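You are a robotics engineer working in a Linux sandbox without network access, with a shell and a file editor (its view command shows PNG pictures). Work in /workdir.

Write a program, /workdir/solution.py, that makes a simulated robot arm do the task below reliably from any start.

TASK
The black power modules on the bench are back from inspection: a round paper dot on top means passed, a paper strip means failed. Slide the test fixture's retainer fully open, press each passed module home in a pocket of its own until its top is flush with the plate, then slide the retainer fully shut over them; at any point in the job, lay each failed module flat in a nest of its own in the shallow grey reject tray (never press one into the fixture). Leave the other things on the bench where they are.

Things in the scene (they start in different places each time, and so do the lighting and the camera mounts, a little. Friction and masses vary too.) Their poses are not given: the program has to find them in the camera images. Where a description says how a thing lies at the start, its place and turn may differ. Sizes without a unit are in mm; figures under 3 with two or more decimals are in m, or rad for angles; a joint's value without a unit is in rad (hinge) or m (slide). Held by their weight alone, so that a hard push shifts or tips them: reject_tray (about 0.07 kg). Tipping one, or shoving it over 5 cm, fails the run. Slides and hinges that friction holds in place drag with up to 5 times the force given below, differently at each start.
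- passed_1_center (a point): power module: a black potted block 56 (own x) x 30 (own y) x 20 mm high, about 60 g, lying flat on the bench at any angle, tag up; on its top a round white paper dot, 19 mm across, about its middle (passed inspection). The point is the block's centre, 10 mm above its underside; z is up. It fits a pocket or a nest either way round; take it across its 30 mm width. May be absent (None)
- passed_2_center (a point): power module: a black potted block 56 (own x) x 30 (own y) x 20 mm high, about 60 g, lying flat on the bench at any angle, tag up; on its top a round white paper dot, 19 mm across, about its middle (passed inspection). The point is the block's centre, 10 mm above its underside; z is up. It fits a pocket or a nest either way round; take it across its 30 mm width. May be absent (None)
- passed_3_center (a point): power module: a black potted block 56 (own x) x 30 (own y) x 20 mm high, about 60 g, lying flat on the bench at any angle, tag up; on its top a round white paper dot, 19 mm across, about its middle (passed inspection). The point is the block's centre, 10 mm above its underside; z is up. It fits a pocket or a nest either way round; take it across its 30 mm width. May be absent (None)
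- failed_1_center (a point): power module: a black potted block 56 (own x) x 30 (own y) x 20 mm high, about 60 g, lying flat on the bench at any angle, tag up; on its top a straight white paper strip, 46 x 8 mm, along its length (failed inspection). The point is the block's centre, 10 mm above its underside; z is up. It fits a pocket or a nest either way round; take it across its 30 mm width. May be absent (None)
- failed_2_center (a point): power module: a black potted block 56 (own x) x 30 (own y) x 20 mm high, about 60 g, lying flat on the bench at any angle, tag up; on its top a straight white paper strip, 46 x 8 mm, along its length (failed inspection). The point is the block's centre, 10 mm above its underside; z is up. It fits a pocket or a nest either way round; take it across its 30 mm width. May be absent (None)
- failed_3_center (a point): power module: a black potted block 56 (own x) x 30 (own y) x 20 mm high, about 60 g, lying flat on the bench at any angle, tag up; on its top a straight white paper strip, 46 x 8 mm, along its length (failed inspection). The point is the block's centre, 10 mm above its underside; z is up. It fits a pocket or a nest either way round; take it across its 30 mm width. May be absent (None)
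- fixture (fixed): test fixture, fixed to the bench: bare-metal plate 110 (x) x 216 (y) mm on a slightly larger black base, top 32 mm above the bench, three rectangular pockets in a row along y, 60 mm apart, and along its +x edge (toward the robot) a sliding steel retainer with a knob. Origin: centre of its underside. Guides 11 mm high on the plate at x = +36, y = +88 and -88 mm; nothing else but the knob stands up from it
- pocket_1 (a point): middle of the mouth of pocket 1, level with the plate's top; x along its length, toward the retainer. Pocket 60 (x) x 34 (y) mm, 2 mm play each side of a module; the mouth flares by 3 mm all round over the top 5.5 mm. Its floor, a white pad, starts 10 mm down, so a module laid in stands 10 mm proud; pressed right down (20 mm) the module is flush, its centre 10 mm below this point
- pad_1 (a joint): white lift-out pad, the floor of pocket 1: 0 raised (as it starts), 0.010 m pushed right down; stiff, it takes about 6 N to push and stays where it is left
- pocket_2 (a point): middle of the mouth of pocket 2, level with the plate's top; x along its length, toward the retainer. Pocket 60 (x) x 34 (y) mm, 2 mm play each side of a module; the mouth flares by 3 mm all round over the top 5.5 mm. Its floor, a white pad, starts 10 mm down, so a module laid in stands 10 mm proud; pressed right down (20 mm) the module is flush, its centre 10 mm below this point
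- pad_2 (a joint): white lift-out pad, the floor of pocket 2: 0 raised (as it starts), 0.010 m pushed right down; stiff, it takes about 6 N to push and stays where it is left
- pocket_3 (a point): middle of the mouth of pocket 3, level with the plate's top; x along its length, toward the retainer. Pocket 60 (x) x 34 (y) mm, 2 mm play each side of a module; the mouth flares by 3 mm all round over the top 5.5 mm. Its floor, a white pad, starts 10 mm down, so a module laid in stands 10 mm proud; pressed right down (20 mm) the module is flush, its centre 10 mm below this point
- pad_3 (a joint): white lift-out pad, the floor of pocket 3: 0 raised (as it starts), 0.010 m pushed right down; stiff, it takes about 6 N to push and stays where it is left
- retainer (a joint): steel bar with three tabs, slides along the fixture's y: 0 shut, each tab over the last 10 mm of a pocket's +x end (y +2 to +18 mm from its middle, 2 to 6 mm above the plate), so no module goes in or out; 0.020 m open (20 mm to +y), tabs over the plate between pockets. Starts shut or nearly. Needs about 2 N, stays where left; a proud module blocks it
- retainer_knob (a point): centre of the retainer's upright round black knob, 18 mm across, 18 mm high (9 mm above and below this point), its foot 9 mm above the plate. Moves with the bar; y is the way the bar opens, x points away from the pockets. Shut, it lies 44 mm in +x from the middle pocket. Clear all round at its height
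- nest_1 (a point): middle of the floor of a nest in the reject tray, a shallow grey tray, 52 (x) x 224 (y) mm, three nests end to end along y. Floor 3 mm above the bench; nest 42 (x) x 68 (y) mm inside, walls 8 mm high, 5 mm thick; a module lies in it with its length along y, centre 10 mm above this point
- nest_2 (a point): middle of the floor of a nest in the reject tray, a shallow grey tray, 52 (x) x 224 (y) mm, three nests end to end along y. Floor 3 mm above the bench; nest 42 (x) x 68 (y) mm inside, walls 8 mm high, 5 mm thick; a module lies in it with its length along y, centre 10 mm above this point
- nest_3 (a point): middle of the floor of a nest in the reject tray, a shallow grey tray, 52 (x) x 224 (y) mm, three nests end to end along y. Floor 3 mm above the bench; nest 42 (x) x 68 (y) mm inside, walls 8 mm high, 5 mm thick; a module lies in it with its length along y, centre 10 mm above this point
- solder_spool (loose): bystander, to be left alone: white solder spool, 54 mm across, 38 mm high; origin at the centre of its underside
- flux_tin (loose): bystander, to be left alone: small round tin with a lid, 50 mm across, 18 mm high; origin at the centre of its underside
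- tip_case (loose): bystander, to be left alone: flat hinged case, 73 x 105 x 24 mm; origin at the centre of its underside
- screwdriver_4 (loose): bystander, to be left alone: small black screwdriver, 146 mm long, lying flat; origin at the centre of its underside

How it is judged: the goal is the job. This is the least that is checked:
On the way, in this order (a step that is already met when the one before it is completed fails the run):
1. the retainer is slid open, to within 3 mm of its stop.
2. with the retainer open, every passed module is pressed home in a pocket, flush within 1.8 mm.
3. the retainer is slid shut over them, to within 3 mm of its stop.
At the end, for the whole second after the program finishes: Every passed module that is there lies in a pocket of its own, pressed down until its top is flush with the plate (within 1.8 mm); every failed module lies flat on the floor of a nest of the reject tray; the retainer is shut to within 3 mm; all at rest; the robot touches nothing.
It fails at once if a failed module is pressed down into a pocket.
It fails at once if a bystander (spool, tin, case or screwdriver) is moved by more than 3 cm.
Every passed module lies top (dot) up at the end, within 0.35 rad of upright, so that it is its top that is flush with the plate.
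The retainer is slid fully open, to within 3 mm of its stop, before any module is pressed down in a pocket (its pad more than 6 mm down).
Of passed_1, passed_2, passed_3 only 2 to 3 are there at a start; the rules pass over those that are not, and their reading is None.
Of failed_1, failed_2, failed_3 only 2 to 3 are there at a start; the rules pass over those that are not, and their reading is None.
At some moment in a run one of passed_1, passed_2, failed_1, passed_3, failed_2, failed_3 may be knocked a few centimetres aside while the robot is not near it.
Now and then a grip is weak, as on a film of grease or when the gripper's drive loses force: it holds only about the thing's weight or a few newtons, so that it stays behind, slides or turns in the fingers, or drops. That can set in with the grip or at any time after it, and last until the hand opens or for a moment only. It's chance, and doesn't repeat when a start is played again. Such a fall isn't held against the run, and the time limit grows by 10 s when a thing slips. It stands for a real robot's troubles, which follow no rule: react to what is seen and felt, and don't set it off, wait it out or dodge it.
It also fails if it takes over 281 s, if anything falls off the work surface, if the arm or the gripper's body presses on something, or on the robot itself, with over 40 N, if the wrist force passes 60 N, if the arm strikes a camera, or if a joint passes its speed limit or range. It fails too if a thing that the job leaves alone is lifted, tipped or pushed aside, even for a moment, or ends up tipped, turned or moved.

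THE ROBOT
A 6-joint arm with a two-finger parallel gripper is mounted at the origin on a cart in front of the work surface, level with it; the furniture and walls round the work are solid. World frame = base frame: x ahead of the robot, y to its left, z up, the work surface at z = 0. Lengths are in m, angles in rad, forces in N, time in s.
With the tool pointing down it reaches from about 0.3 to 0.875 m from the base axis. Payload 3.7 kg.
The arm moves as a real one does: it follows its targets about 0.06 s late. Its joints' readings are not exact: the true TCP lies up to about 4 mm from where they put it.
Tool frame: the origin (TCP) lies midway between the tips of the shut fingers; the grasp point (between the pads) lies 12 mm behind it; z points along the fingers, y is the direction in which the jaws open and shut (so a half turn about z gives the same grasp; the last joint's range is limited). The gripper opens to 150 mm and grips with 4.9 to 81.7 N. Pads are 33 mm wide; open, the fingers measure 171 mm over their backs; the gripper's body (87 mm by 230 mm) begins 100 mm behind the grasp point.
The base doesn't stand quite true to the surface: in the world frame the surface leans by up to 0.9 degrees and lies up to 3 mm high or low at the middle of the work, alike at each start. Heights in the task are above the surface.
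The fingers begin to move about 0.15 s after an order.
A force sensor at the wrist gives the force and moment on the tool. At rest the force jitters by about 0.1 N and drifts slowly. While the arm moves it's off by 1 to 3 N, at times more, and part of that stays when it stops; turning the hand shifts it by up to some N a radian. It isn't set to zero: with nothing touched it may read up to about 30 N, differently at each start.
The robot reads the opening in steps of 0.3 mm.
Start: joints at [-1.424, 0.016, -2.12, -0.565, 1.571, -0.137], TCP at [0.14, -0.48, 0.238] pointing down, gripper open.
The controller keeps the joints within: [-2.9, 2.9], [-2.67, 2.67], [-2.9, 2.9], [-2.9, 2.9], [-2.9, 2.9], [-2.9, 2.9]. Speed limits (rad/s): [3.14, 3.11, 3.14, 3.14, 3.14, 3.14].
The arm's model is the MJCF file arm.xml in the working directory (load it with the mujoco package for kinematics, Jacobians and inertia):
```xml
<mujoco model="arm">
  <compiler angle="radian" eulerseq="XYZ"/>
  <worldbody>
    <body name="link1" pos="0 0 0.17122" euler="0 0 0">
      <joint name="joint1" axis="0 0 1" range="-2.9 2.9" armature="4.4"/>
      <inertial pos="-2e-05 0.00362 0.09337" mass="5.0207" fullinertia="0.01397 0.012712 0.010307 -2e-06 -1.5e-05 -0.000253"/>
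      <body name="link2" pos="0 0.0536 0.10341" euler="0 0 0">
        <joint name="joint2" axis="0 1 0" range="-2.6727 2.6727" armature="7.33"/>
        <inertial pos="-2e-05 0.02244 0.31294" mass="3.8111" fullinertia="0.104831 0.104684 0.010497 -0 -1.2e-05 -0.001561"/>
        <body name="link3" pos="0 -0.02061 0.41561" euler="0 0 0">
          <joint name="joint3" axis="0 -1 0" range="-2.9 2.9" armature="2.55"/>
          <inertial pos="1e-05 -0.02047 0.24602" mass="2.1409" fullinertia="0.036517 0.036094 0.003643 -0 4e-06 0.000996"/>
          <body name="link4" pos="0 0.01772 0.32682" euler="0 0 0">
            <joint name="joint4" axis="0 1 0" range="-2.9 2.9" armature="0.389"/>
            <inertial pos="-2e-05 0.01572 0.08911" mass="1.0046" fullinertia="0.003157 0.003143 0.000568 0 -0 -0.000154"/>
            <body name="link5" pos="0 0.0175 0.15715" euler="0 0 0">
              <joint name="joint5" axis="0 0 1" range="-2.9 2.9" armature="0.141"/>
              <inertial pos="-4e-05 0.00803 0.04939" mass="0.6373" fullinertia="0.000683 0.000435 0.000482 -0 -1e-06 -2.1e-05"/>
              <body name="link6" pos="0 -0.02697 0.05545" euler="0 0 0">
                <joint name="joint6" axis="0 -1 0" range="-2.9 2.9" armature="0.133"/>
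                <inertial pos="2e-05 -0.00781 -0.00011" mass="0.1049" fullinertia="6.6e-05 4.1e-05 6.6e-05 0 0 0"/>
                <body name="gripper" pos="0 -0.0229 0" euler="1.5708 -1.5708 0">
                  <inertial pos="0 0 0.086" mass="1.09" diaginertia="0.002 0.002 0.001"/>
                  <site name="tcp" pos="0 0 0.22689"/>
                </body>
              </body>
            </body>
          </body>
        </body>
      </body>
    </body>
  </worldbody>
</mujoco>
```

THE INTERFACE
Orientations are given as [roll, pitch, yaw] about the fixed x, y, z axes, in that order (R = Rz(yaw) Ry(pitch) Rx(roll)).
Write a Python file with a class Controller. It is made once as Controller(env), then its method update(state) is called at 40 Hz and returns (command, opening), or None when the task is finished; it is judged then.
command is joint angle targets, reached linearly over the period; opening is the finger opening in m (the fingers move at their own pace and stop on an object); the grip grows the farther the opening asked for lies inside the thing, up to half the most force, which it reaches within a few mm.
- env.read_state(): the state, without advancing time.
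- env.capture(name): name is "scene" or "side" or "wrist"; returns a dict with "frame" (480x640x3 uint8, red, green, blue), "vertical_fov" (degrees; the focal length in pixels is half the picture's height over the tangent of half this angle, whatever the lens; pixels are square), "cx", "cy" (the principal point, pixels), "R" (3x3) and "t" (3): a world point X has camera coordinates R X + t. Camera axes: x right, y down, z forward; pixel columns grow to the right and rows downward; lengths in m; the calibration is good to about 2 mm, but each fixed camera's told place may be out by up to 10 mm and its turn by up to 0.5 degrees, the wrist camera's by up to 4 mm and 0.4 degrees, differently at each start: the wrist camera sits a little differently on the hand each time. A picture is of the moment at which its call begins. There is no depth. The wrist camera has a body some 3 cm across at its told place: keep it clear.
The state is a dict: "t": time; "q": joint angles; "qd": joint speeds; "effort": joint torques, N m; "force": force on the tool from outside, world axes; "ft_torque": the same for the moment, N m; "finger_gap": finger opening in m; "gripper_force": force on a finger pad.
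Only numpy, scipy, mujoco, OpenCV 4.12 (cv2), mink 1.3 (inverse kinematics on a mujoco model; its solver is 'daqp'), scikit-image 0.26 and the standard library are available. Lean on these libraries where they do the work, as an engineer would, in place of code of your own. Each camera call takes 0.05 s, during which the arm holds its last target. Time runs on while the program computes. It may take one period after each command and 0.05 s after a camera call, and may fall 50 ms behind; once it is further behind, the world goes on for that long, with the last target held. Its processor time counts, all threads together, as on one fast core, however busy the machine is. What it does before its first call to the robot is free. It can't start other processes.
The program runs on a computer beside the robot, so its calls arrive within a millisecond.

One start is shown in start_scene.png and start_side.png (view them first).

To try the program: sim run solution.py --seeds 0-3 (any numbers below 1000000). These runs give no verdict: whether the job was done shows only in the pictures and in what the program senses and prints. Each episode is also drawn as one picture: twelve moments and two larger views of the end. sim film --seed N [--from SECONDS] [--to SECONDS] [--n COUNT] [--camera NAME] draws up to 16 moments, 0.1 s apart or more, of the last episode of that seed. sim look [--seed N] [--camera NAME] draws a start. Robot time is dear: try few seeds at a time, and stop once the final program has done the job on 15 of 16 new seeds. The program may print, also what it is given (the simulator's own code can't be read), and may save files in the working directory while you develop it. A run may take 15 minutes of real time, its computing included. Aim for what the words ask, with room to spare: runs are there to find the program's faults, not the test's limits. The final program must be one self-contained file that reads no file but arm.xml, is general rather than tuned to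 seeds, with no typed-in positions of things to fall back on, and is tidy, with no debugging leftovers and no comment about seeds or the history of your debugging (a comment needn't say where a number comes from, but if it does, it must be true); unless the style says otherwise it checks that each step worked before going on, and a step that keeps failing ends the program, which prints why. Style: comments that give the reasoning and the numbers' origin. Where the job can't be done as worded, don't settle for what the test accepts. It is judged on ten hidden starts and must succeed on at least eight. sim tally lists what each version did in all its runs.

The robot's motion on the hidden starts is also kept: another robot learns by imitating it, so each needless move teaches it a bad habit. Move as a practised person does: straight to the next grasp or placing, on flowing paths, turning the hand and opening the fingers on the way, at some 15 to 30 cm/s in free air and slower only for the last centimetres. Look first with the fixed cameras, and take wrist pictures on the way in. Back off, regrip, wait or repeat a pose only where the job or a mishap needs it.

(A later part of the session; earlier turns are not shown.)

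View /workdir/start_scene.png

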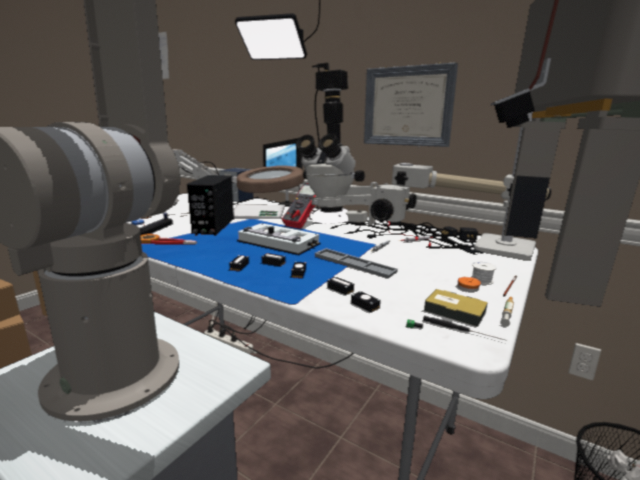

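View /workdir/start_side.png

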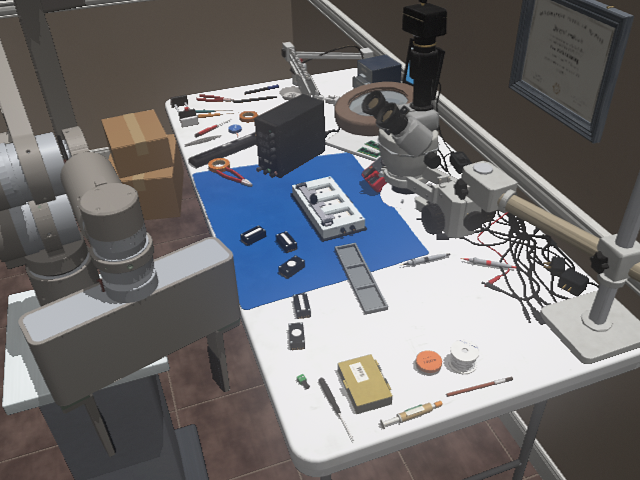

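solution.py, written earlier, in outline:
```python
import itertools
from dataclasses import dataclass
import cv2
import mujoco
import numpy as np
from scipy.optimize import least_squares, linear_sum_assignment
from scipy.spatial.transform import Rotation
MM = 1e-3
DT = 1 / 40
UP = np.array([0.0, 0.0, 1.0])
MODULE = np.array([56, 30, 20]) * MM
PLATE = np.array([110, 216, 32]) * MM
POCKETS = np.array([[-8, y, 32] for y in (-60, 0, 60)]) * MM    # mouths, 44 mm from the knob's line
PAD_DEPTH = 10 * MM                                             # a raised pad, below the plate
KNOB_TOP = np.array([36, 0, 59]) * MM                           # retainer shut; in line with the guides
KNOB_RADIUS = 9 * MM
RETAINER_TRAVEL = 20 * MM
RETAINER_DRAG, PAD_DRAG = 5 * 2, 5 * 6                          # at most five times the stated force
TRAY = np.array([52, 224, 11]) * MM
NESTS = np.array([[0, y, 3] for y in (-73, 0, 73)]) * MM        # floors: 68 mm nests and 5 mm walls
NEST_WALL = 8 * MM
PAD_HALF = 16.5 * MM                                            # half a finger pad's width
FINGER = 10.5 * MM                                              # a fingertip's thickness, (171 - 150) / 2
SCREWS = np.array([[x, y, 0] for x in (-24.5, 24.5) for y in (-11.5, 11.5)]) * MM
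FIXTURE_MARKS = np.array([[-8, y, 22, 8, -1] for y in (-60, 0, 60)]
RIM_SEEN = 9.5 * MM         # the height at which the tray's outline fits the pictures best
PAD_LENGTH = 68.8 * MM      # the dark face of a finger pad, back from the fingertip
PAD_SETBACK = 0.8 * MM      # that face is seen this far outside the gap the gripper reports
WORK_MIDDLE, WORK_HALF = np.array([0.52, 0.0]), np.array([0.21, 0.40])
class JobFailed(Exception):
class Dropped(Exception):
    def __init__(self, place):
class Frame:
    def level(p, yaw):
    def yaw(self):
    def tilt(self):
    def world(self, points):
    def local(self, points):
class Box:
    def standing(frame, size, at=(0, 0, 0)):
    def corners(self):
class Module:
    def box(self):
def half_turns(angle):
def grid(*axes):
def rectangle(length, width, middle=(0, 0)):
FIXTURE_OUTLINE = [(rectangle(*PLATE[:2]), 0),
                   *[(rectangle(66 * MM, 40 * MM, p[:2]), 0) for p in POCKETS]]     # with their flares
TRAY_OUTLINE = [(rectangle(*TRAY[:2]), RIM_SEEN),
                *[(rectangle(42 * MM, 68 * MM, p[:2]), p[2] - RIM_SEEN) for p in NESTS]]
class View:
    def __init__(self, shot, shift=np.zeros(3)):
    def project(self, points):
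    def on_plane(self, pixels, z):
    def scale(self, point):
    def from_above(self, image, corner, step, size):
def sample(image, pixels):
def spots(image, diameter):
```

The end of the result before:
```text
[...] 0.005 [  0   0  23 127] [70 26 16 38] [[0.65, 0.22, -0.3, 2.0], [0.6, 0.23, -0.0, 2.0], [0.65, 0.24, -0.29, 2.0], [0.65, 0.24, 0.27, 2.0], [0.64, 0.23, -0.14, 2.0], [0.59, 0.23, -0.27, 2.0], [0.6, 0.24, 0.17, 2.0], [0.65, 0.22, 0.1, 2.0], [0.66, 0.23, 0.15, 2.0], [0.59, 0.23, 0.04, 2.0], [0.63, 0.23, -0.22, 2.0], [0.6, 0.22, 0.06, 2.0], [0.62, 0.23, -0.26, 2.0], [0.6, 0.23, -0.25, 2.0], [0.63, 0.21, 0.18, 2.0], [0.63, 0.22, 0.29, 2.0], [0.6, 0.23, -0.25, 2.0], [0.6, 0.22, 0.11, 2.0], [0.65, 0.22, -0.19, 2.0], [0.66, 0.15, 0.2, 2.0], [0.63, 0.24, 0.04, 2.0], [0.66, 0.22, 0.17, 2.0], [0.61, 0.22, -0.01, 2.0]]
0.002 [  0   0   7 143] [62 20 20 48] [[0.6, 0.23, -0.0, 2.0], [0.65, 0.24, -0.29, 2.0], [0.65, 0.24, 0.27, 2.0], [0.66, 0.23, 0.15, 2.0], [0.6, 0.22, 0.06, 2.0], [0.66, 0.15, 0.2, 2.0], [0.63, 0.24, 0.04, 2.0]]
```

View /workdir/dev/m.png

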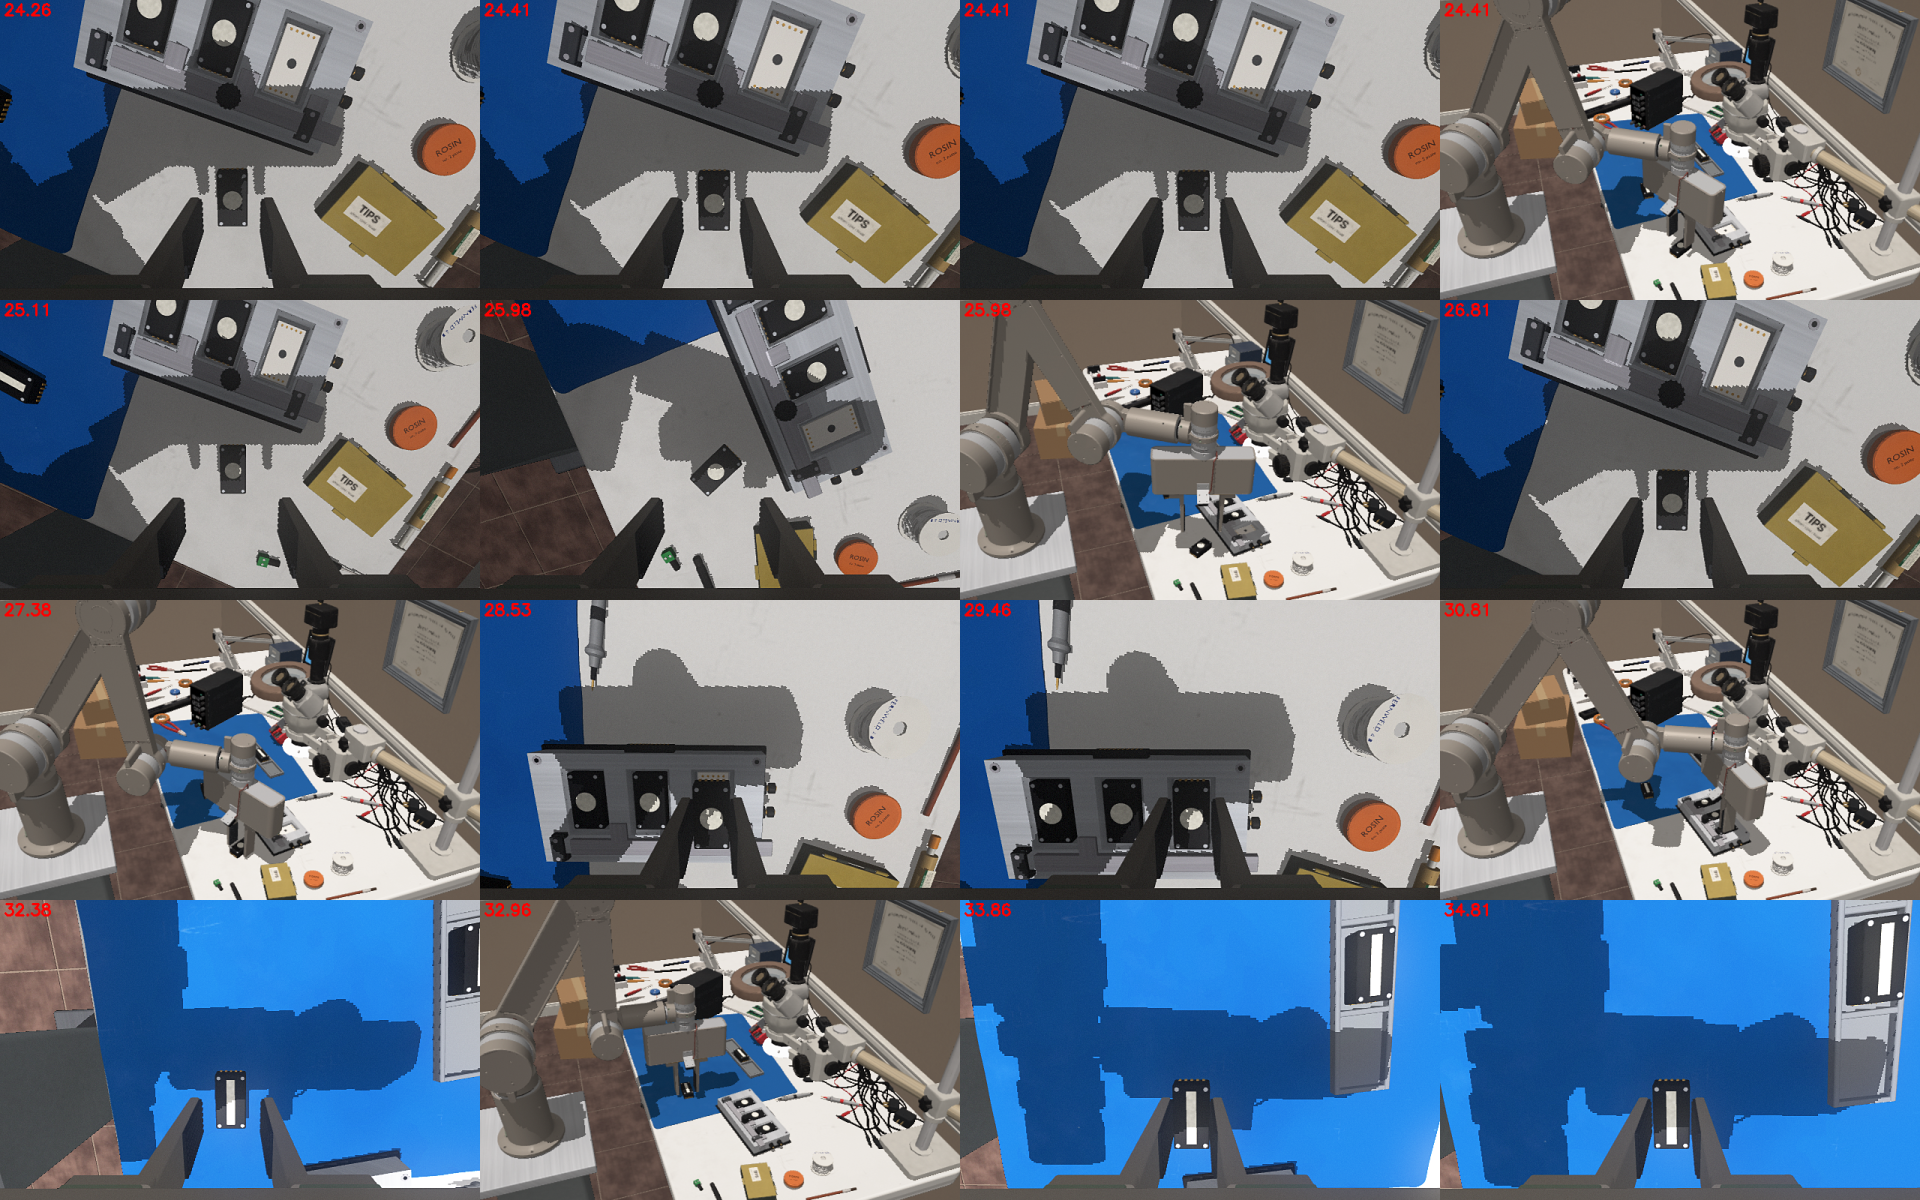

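```bash
cd /workdir && cat > dev/t22.py <<'E'
import sys,glob,pickle; sys.path.insert(0,'.')
import numpy as np, cv2, solution as S
from solution import *
def draw(c,shift=np.zeros(3),k=2):
    v=View(c,shift); im=cv2.resize(v.rgb[...,::-1],None,fx=k,fy=k,interpolation=cv2.INTER_CUBIC)
    for b,col in zip(FURNITURE,[(0,0,255),(0,255,0),(255,0,255),(255,255,0),(0,255,255),(0,128,255)]):
        C=b.corners
        for i in range(8):
            for j in (1,2,4):
                if i&j: continue
                P=np.linspace(C[i],C[i|j],60); P=P[(P-v.eye)@v.M[2]>.02]
                for p in v.project(P):
                    if abs(p).max()<2000: cv2.circle(im,tuple(((p+.5)*k).astype(int)),1,col,-1)
    return im
ims=[]
for key in ('39023','14745'):
    L=pickle.load(open(f'dev/run_{key}.pkl','rb'))
    W=[c for c in L['shots'] if c['name']=='wrist']
    arm=Arm()
    W.sort(key=lambda c:-(arm.tool(c['state']['q']).p@[.7,1,0]))
    ims+=[draw(W[0]),draw(W[2])]
cv2.imwrite('dev/m.png',cv2.resize(np.vstack([np.hstack(ims[:2]),np.hstack(ims[2:])]),None,fx=.75,fy=.75))
s=[c for c in L['shots'] if c['name']=='side'][0]
cv2.imwrite('dev/a.png',draw(s,k=4)[100:1200,800:2300])
E
python dev/t22.py; ls dev
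```

View /workdir/dev/m.png

View /workdir/dev/a.png

```text
a.png
ba.py
d_20990.png
d_38608.png
d_43018.png
d_60934.png
d_62910.png
dbg.py
dbgi.py
g.py
go.sh
goi.sh
h.py
inj.py
k.py
m.png
m0.png
m1.png
micro.py
micro_0.pkl
o0.png
o1.png
p1.py
p2.py
pick.py
probe.py
prof.py
rect.py
run_14745.pkl
run_15317.pkl
run_15945.pkl
run_18245.pkl
run_20990.pkl
run_23654.pkl
run_2610.pkl
run_32659.pkl
run_38608.pkl
run_39023.pkl
run_40503.pkl
run_4075.pkl
run_42958.pkl
run_43018.pkl
run_51792.pkl
run_60934.pkl
run_62441.pkl
run_62910.pkl
run_66952.pkl
run_67450.pkl
run_75812.pkl
run_83428.pkl
run_88867.pkl
run_90251.pkl
run_91920.pkl
sd.pkl
show.py
snap.py
snap_0.pkl
snap_1.pkl
snap_15945.pkl
snap_18245.pkl
snap_38608.pkl
snap_40503.pkl
snap_42958.pkl
snap_43018.pkl
snap_51792.pkl
snap_60934.pkl
snap_62910.pkl
snap_66952.pkl
snap_67450.pkl
snap_75812.pkl
snap_90251.pkl
snap_91920.pkl
spd.py
surv_0.pkl
surv_1.pkl
survey.py
t.py
t10.py
t11.py
t2.py
t20.py
t21.py
t22.py
t3.py
t4.py
t5.py
t6.py
t7.py
t8.py
t9.py
td.py
tv.py
tw.py
w0.png
w1.png
wrap.py
```

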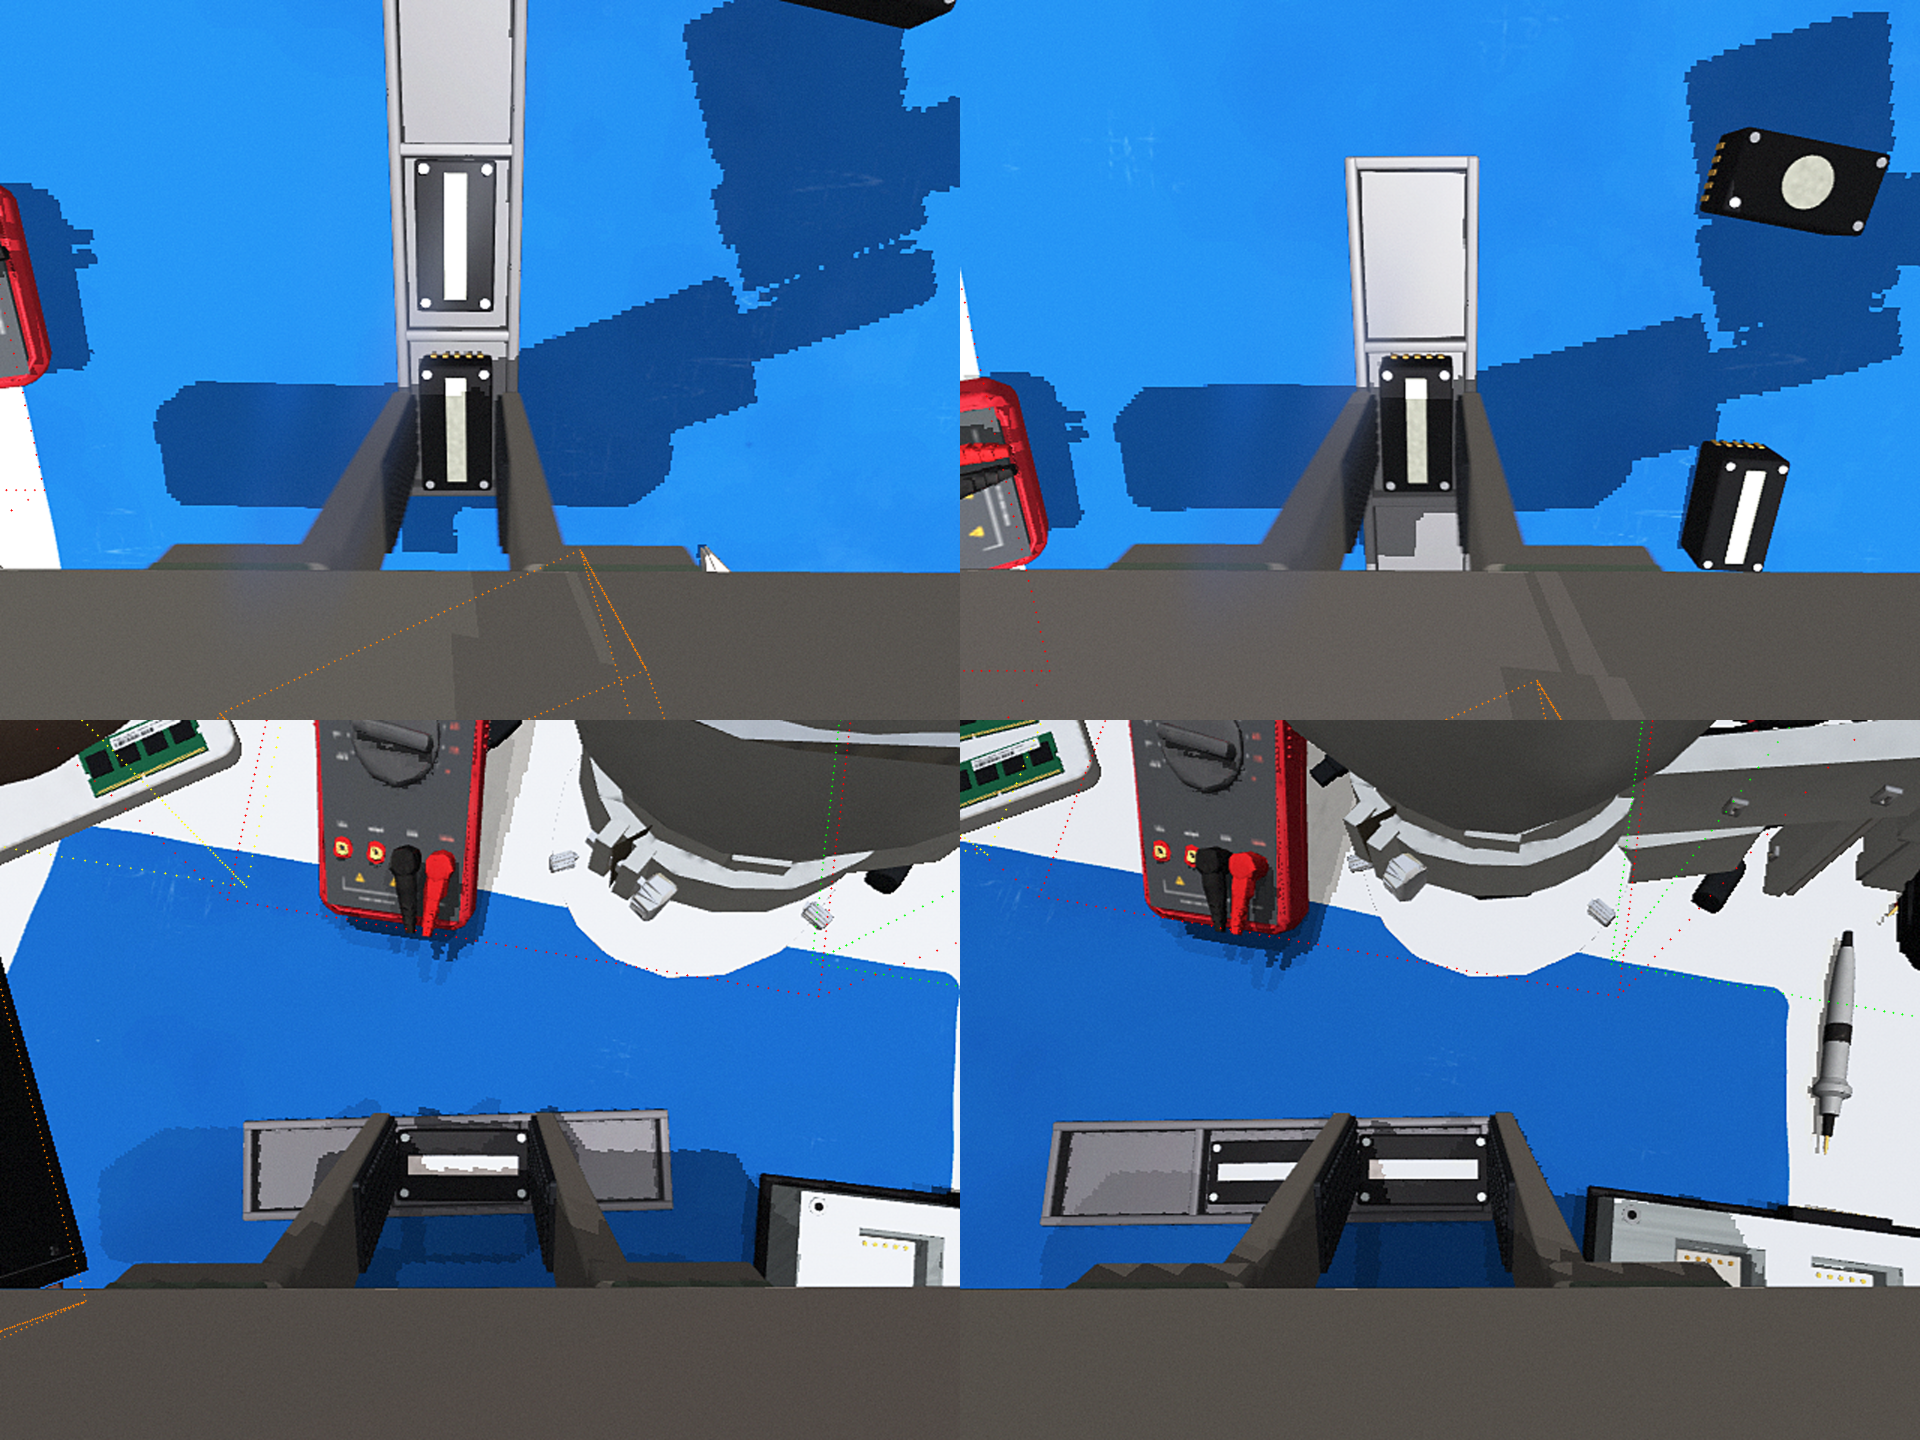

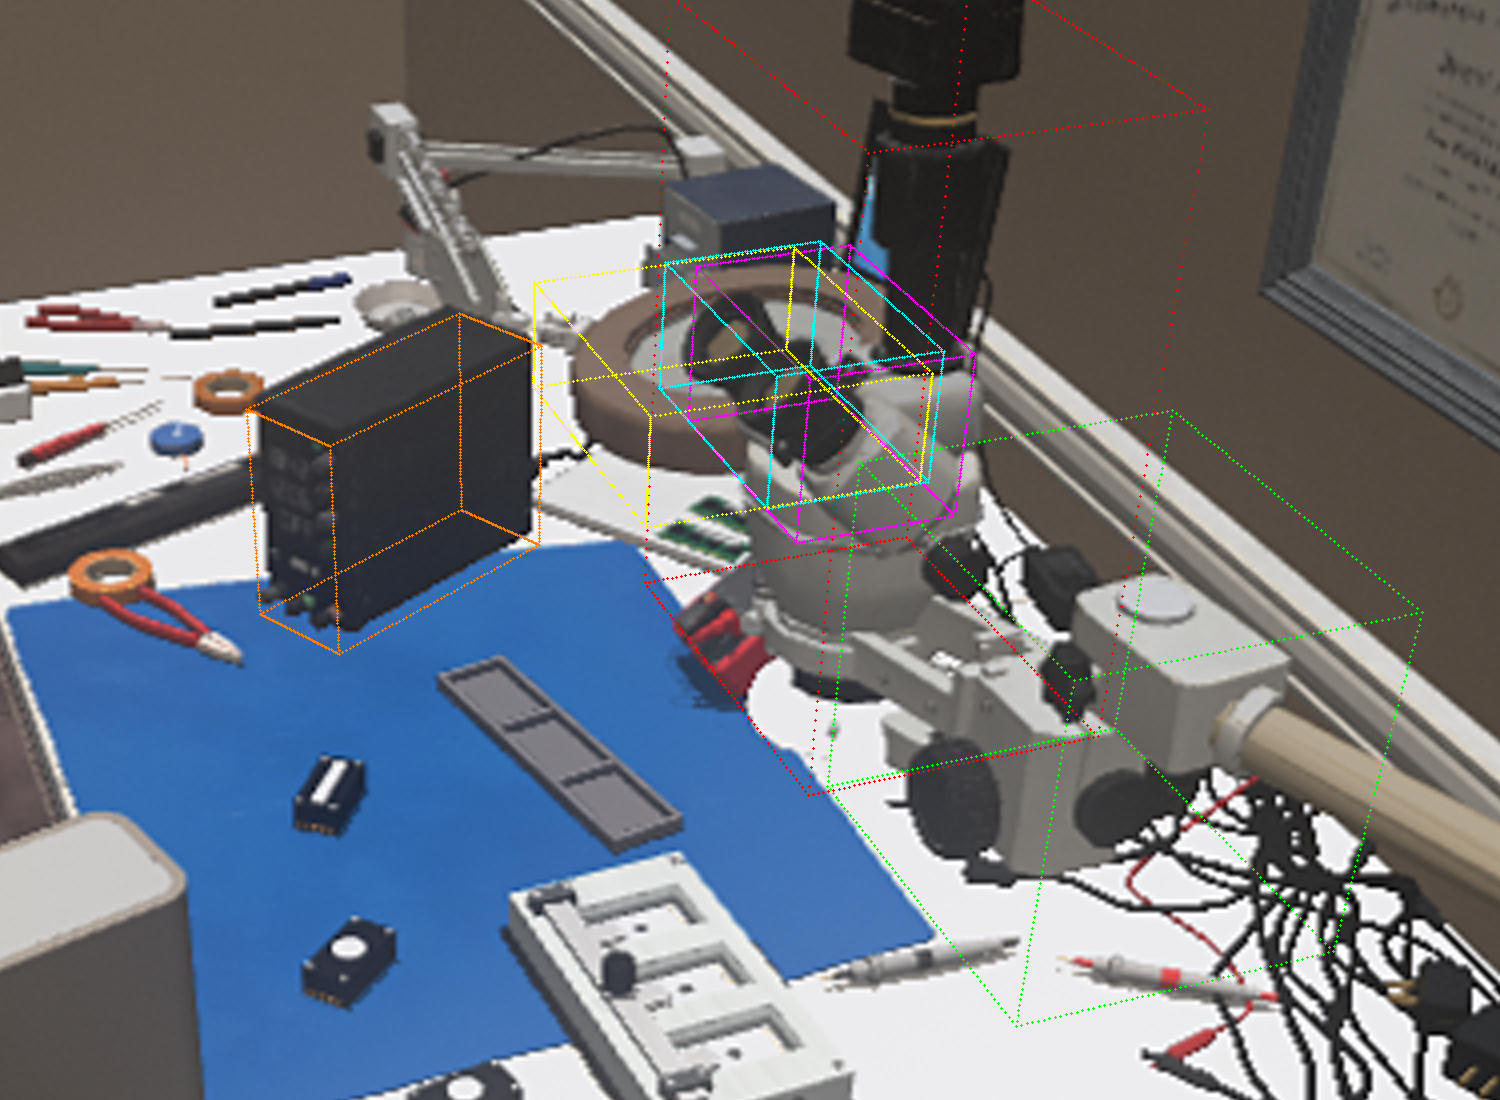

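```bash
cd /workdir && cat > dev/t23.py <<'E'
import sys,glob,pickle; sys.path.insert(0,'.')
import numpy as np, cv2, solution as S
from solution import *
arm=Arm(); cand=[]
def shots(o):
    if isinstance(o,dict):
        if 'frame' in o: yield o
        else:
            for x in o.values(): yield from shots(x)
    elif isinstance(o,(list,tuple)):
        for x in o: yield from shots(x)
P=np.array([.76,.36,.14]); sc=[]
for f in sorted(glob.glob('dev/*.pkl')):
    for c in shots(pickle.load(open(f,'rb'))):
        v=View(c); d=(P-v.eye)@v.M[2]; p=v.project(P)
        if d>0 and np.linalg.norm(v.eye-P)<.6: cand.append((np.abs((p-[320,200])/[320,240]).max(),f,c))
        elif len(sc)<6: sc.append((f,c))
cand.sort(key=lambda x:x[0]); print([(round(a,2),f) for a,f,c in cand[:9]])
sel=[c for a,f,c in cand[:9]]
pickle.dump(sel,open('dev/lamp.pk','wb'))
cv2.imwrite('dev/m.png',np.vstack([np.hstack([c['frame'][...,::-1] for c in sel[i:i+3]]) for i in (0,3,6)]))
E
python dev/t23.py
```

View /workdir/dev/m.png

View /workdir/start_scene.png

```text
[(np.float64(0.52), 'dev/micro_0.pkl'), (np.float64(0.79), 'dev/run_62910.pkl'), (np.float64(0.86), 'dev/micro_0.pkl'), (np.float64(0.95), 'dev/run_91920.pkl'), (np.float64(1.0), 'dev/run_18245.pkl'), (np.float64(1.02), 'dev/run_2610.pkl'), (np.float64(1.03), 'dev/run_62910.pkl'), (np.float64(1.05), 'dev/run_14745.pkl'), (np.float64(1.1), 'dev/run_18245.pkl')]
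```

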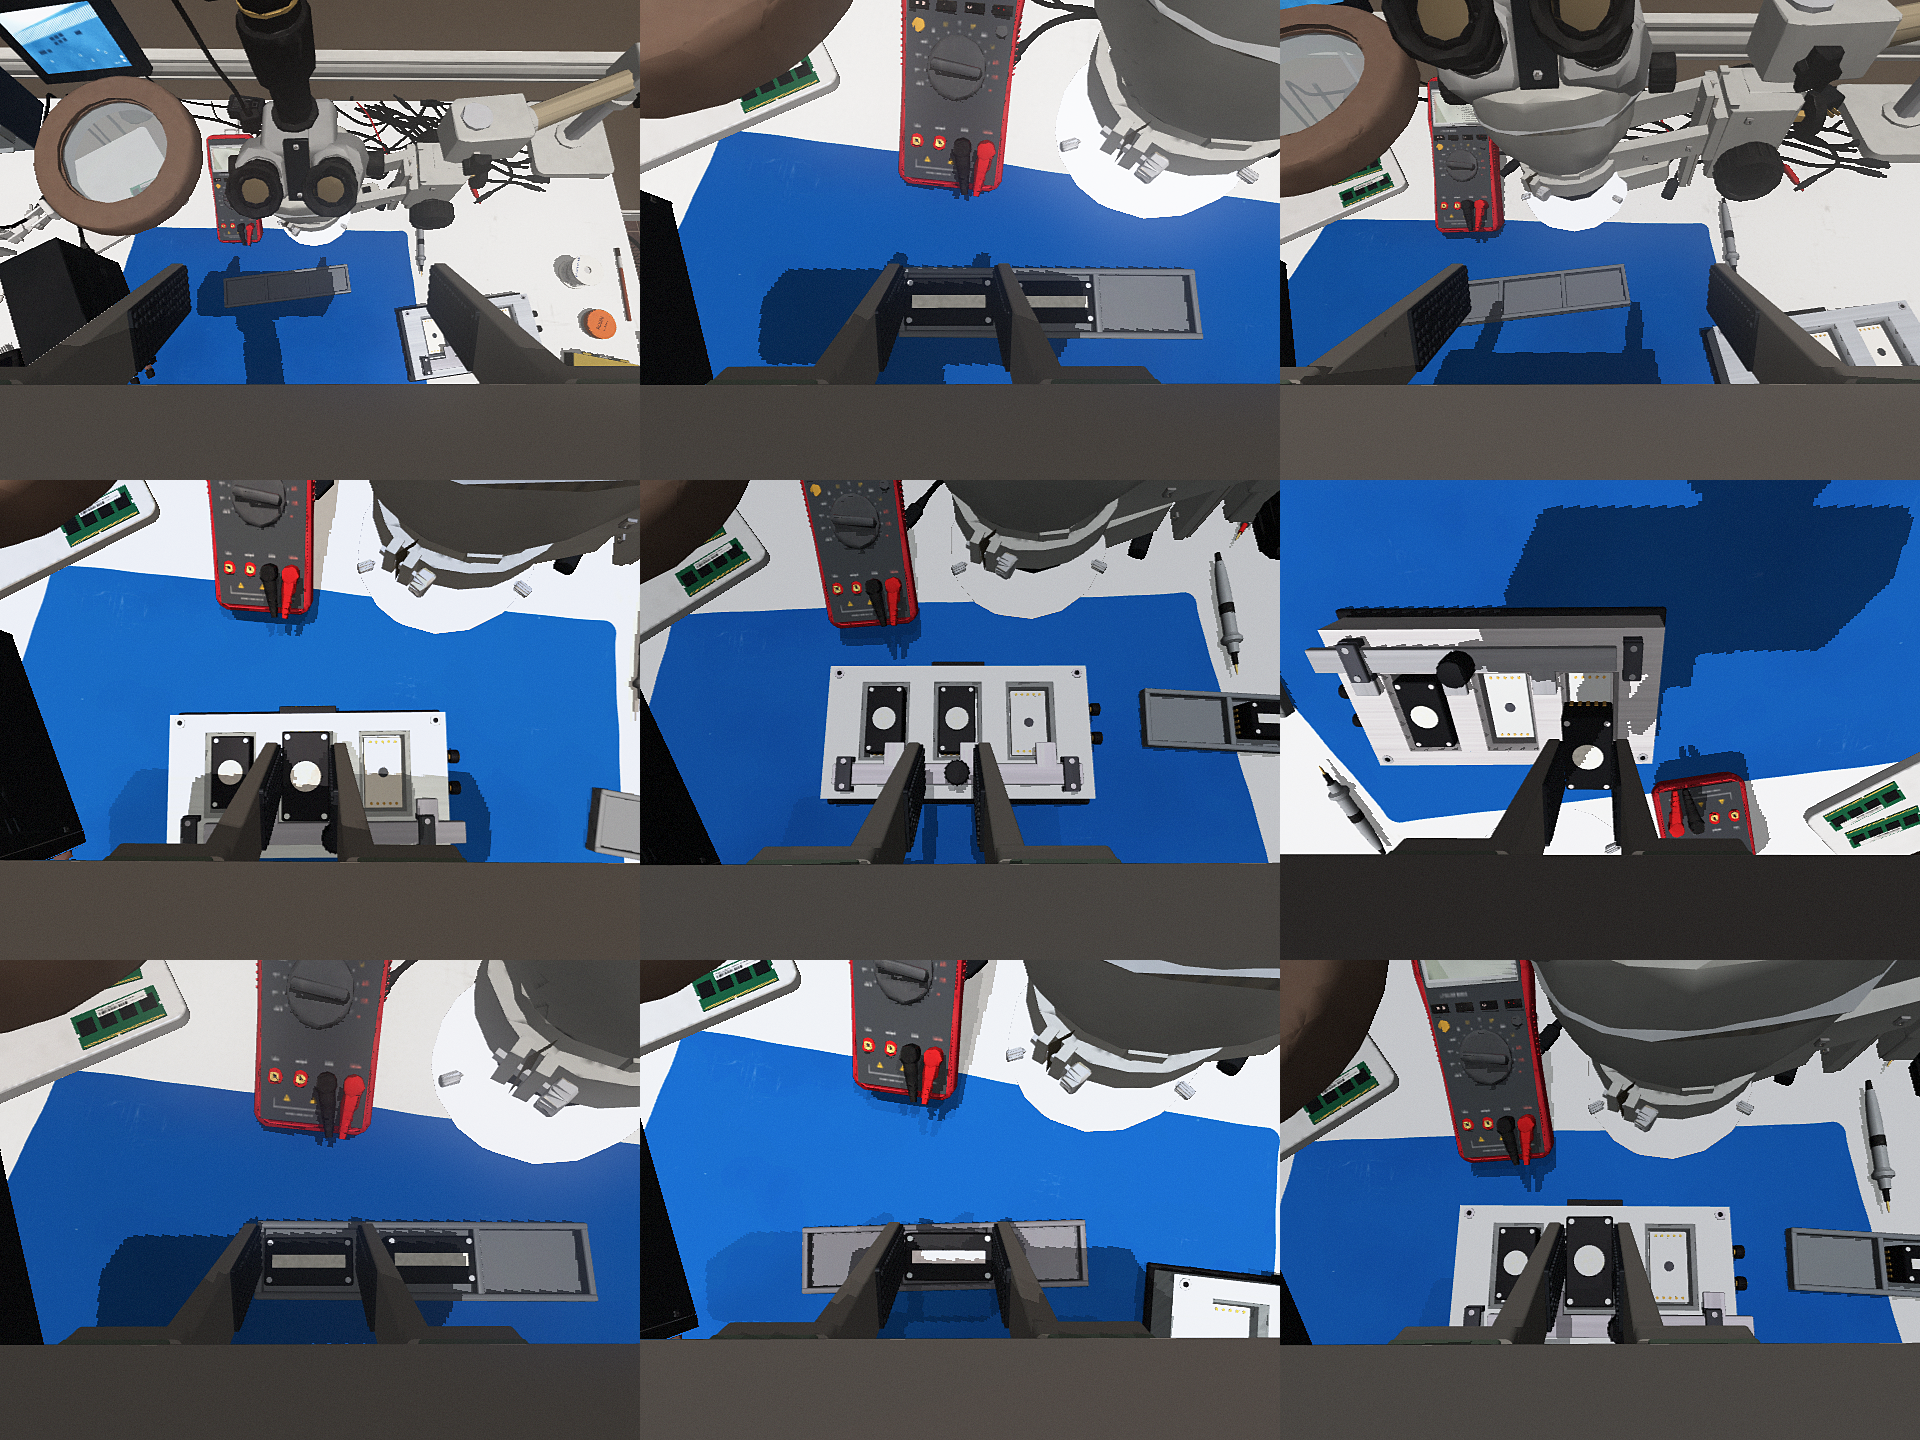

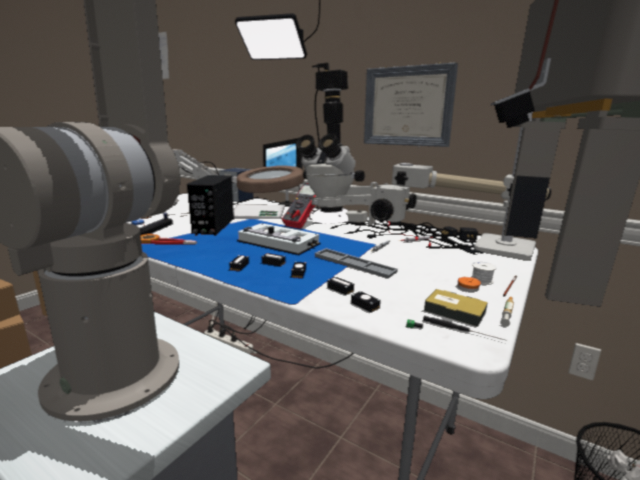

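```bash
cd /workdir && cat > dev/t24.py <<'E'
import sys,pickle; sys.path.insert(0,'.')
import numpy as np, cv2
from solution import *
np.set_printoptions(precision=3,suppress=True)
sel=pickle.load(open('dev/lamp.pk','rb')); V=[View(c) for c in sel]
side=View([c for c in pickle.load(open('dev/run_14745.pkl','rb'))['shots'] if c['name']=='side'][0])
def ray(v,p): d=v.M_inverse@np.r_[p,1]; return v.eye,d/np.linalg.norm(d)
def g(i,p): return ray(V[i],np.array(p)-[640*(i%3),480*(i//3)])
def sd(p): return ray(side,(np.array(p)+[800,100])/4)
R=[g(0,p) for p in[(35,155),(60,100),(120,77),(180,105),(202,160),(175,213),(112,235),(52,208)]]+[g(1,p) for p in[(640,122),(720,105),(800,58),(851,0)]]+[g(2,p) for p in[(1280,197),(1360,180),(1405,150),(1419,100)]]+[g(8,p) for p in[(1280,1115),(1350,1055),(1388,975)]]+[sd(p) for p in[(572,365),(600,440),(690,473),(620,300),(720,268)]]
a=np.linspace(0,2*np.pi,720)
def ring(x): return Rotation.from_rotvec([x[3],x[4],0]).apply(np.c_[np.cos(a),np.sin(a),0*a]*x[5])+x[:3]
def res(x):
    C=ring(x); return [np.linalg.norm(np.cross(C-e,d),axis=1).min()-x[6] for e,d in R]
r=least_squares(res,[.81,.39,.16,0,0,.075,.02]); print(r.x,r.fun*1e3); C=ring(r.x); print(C.min(0)-r.x[6],C.max(0)+r.x[6]); print(C[330:600:30])
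def tri(*rs):
    A=sum(np.eye(3)-np.outer(d,d) for e,d in rs); b=sum((np.eye(3)-np.outer(d,d))@e for e,d in rs); p=np.linalg.solve(A,b); return p,[round(np.linalg.norm(np.cross(p-e,d)),3) for e,d in rs]
print('left eyepiece centre',tri(g(0,(254,190)),g(2,(1447,8))))
print('left eyepiece left',tri(g(0,(226,190)),g(2,(1385,5))))
print('prism left',tri(g(0,(230,150)),g(2,(1443,78))))
print('right knob',tri(g(0,(376,165)),g(2,(1662,75))))
print('meter dial',tri(g(1,(955,70)),g(2,(1460,166)),g(8,(1485,1058))))
print('meter display foot',tri(g(2,(1455,124)),g(8,(1480,984))))
print('meter jack',tri(g(1,(917,141)),g(2,(1447,204)),g(8,(1468,1125))))
print('meter plug',tri(g(1,(984,152)),g(2,(1478,208)),g(8,(1527,1128))))
E
python dev/t24.py
```

```text
[ 0.84   0.416  0.149  0.053 -0.158  0.095  0.027] [-3.111  0.807  3.091 -2.307 -2.207 -3.074 -2.136 -1.143  3.967  1.595
 -0.547 -0.909  2.642  7.141 10.902  1.269 -3.744 -3.362 -0.487  2.042
 -2.969 -8.287  2.386 -1.558]
[0.719 0.294 0.106] [0.962 0.539 0.192]
[[0.749 0.441 0.136]
 [0.746 0.416 0.134]
 [0.749 0.392 0.133]
 [0.759 0.369 0.134]
 [0.774 0.349 0.135]
 [0.794 0.334 0.137]
 [0.817 0.324 0.14 ]
 [0.841 0.321 0.144]
 [0.865 0.324 0.148]]
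left eyepiece centre (array([0.721, 0.179, 0.285]), [np.float64(0.002), np.float64(0.002)])
left eyepiece left (array([0.719, 0.21 , 0.287]), [np.float64(0.0), np.float64(0.0)])
prism left (array([0.84 , 0.25 , 0.165]), [np.float64(0.004), np.float64(0.004)])
right knob (array([0.802, 0.035, 0.192]), [np.float64(0.0), np.float64(0.0)])
meter dial (array([0.799, 0.257, 0.079]), [np.float64(0.001), np.float64(0.001), np.float64(0.002)])
meter display foot (array([0.8  , 0.24 , 0.141]), [np.float64(0.003), np.float64(0.003)])
meter jack (array([0.764, 0.278, 0.048]), [np.float64(0.002), np.float64(0.002), np.float64(0.001)])
meter plug (array([0.754, 0.232, 0.059]), [np.float64(0.001), np.float64(0.002), np.float64(0.002)])
```

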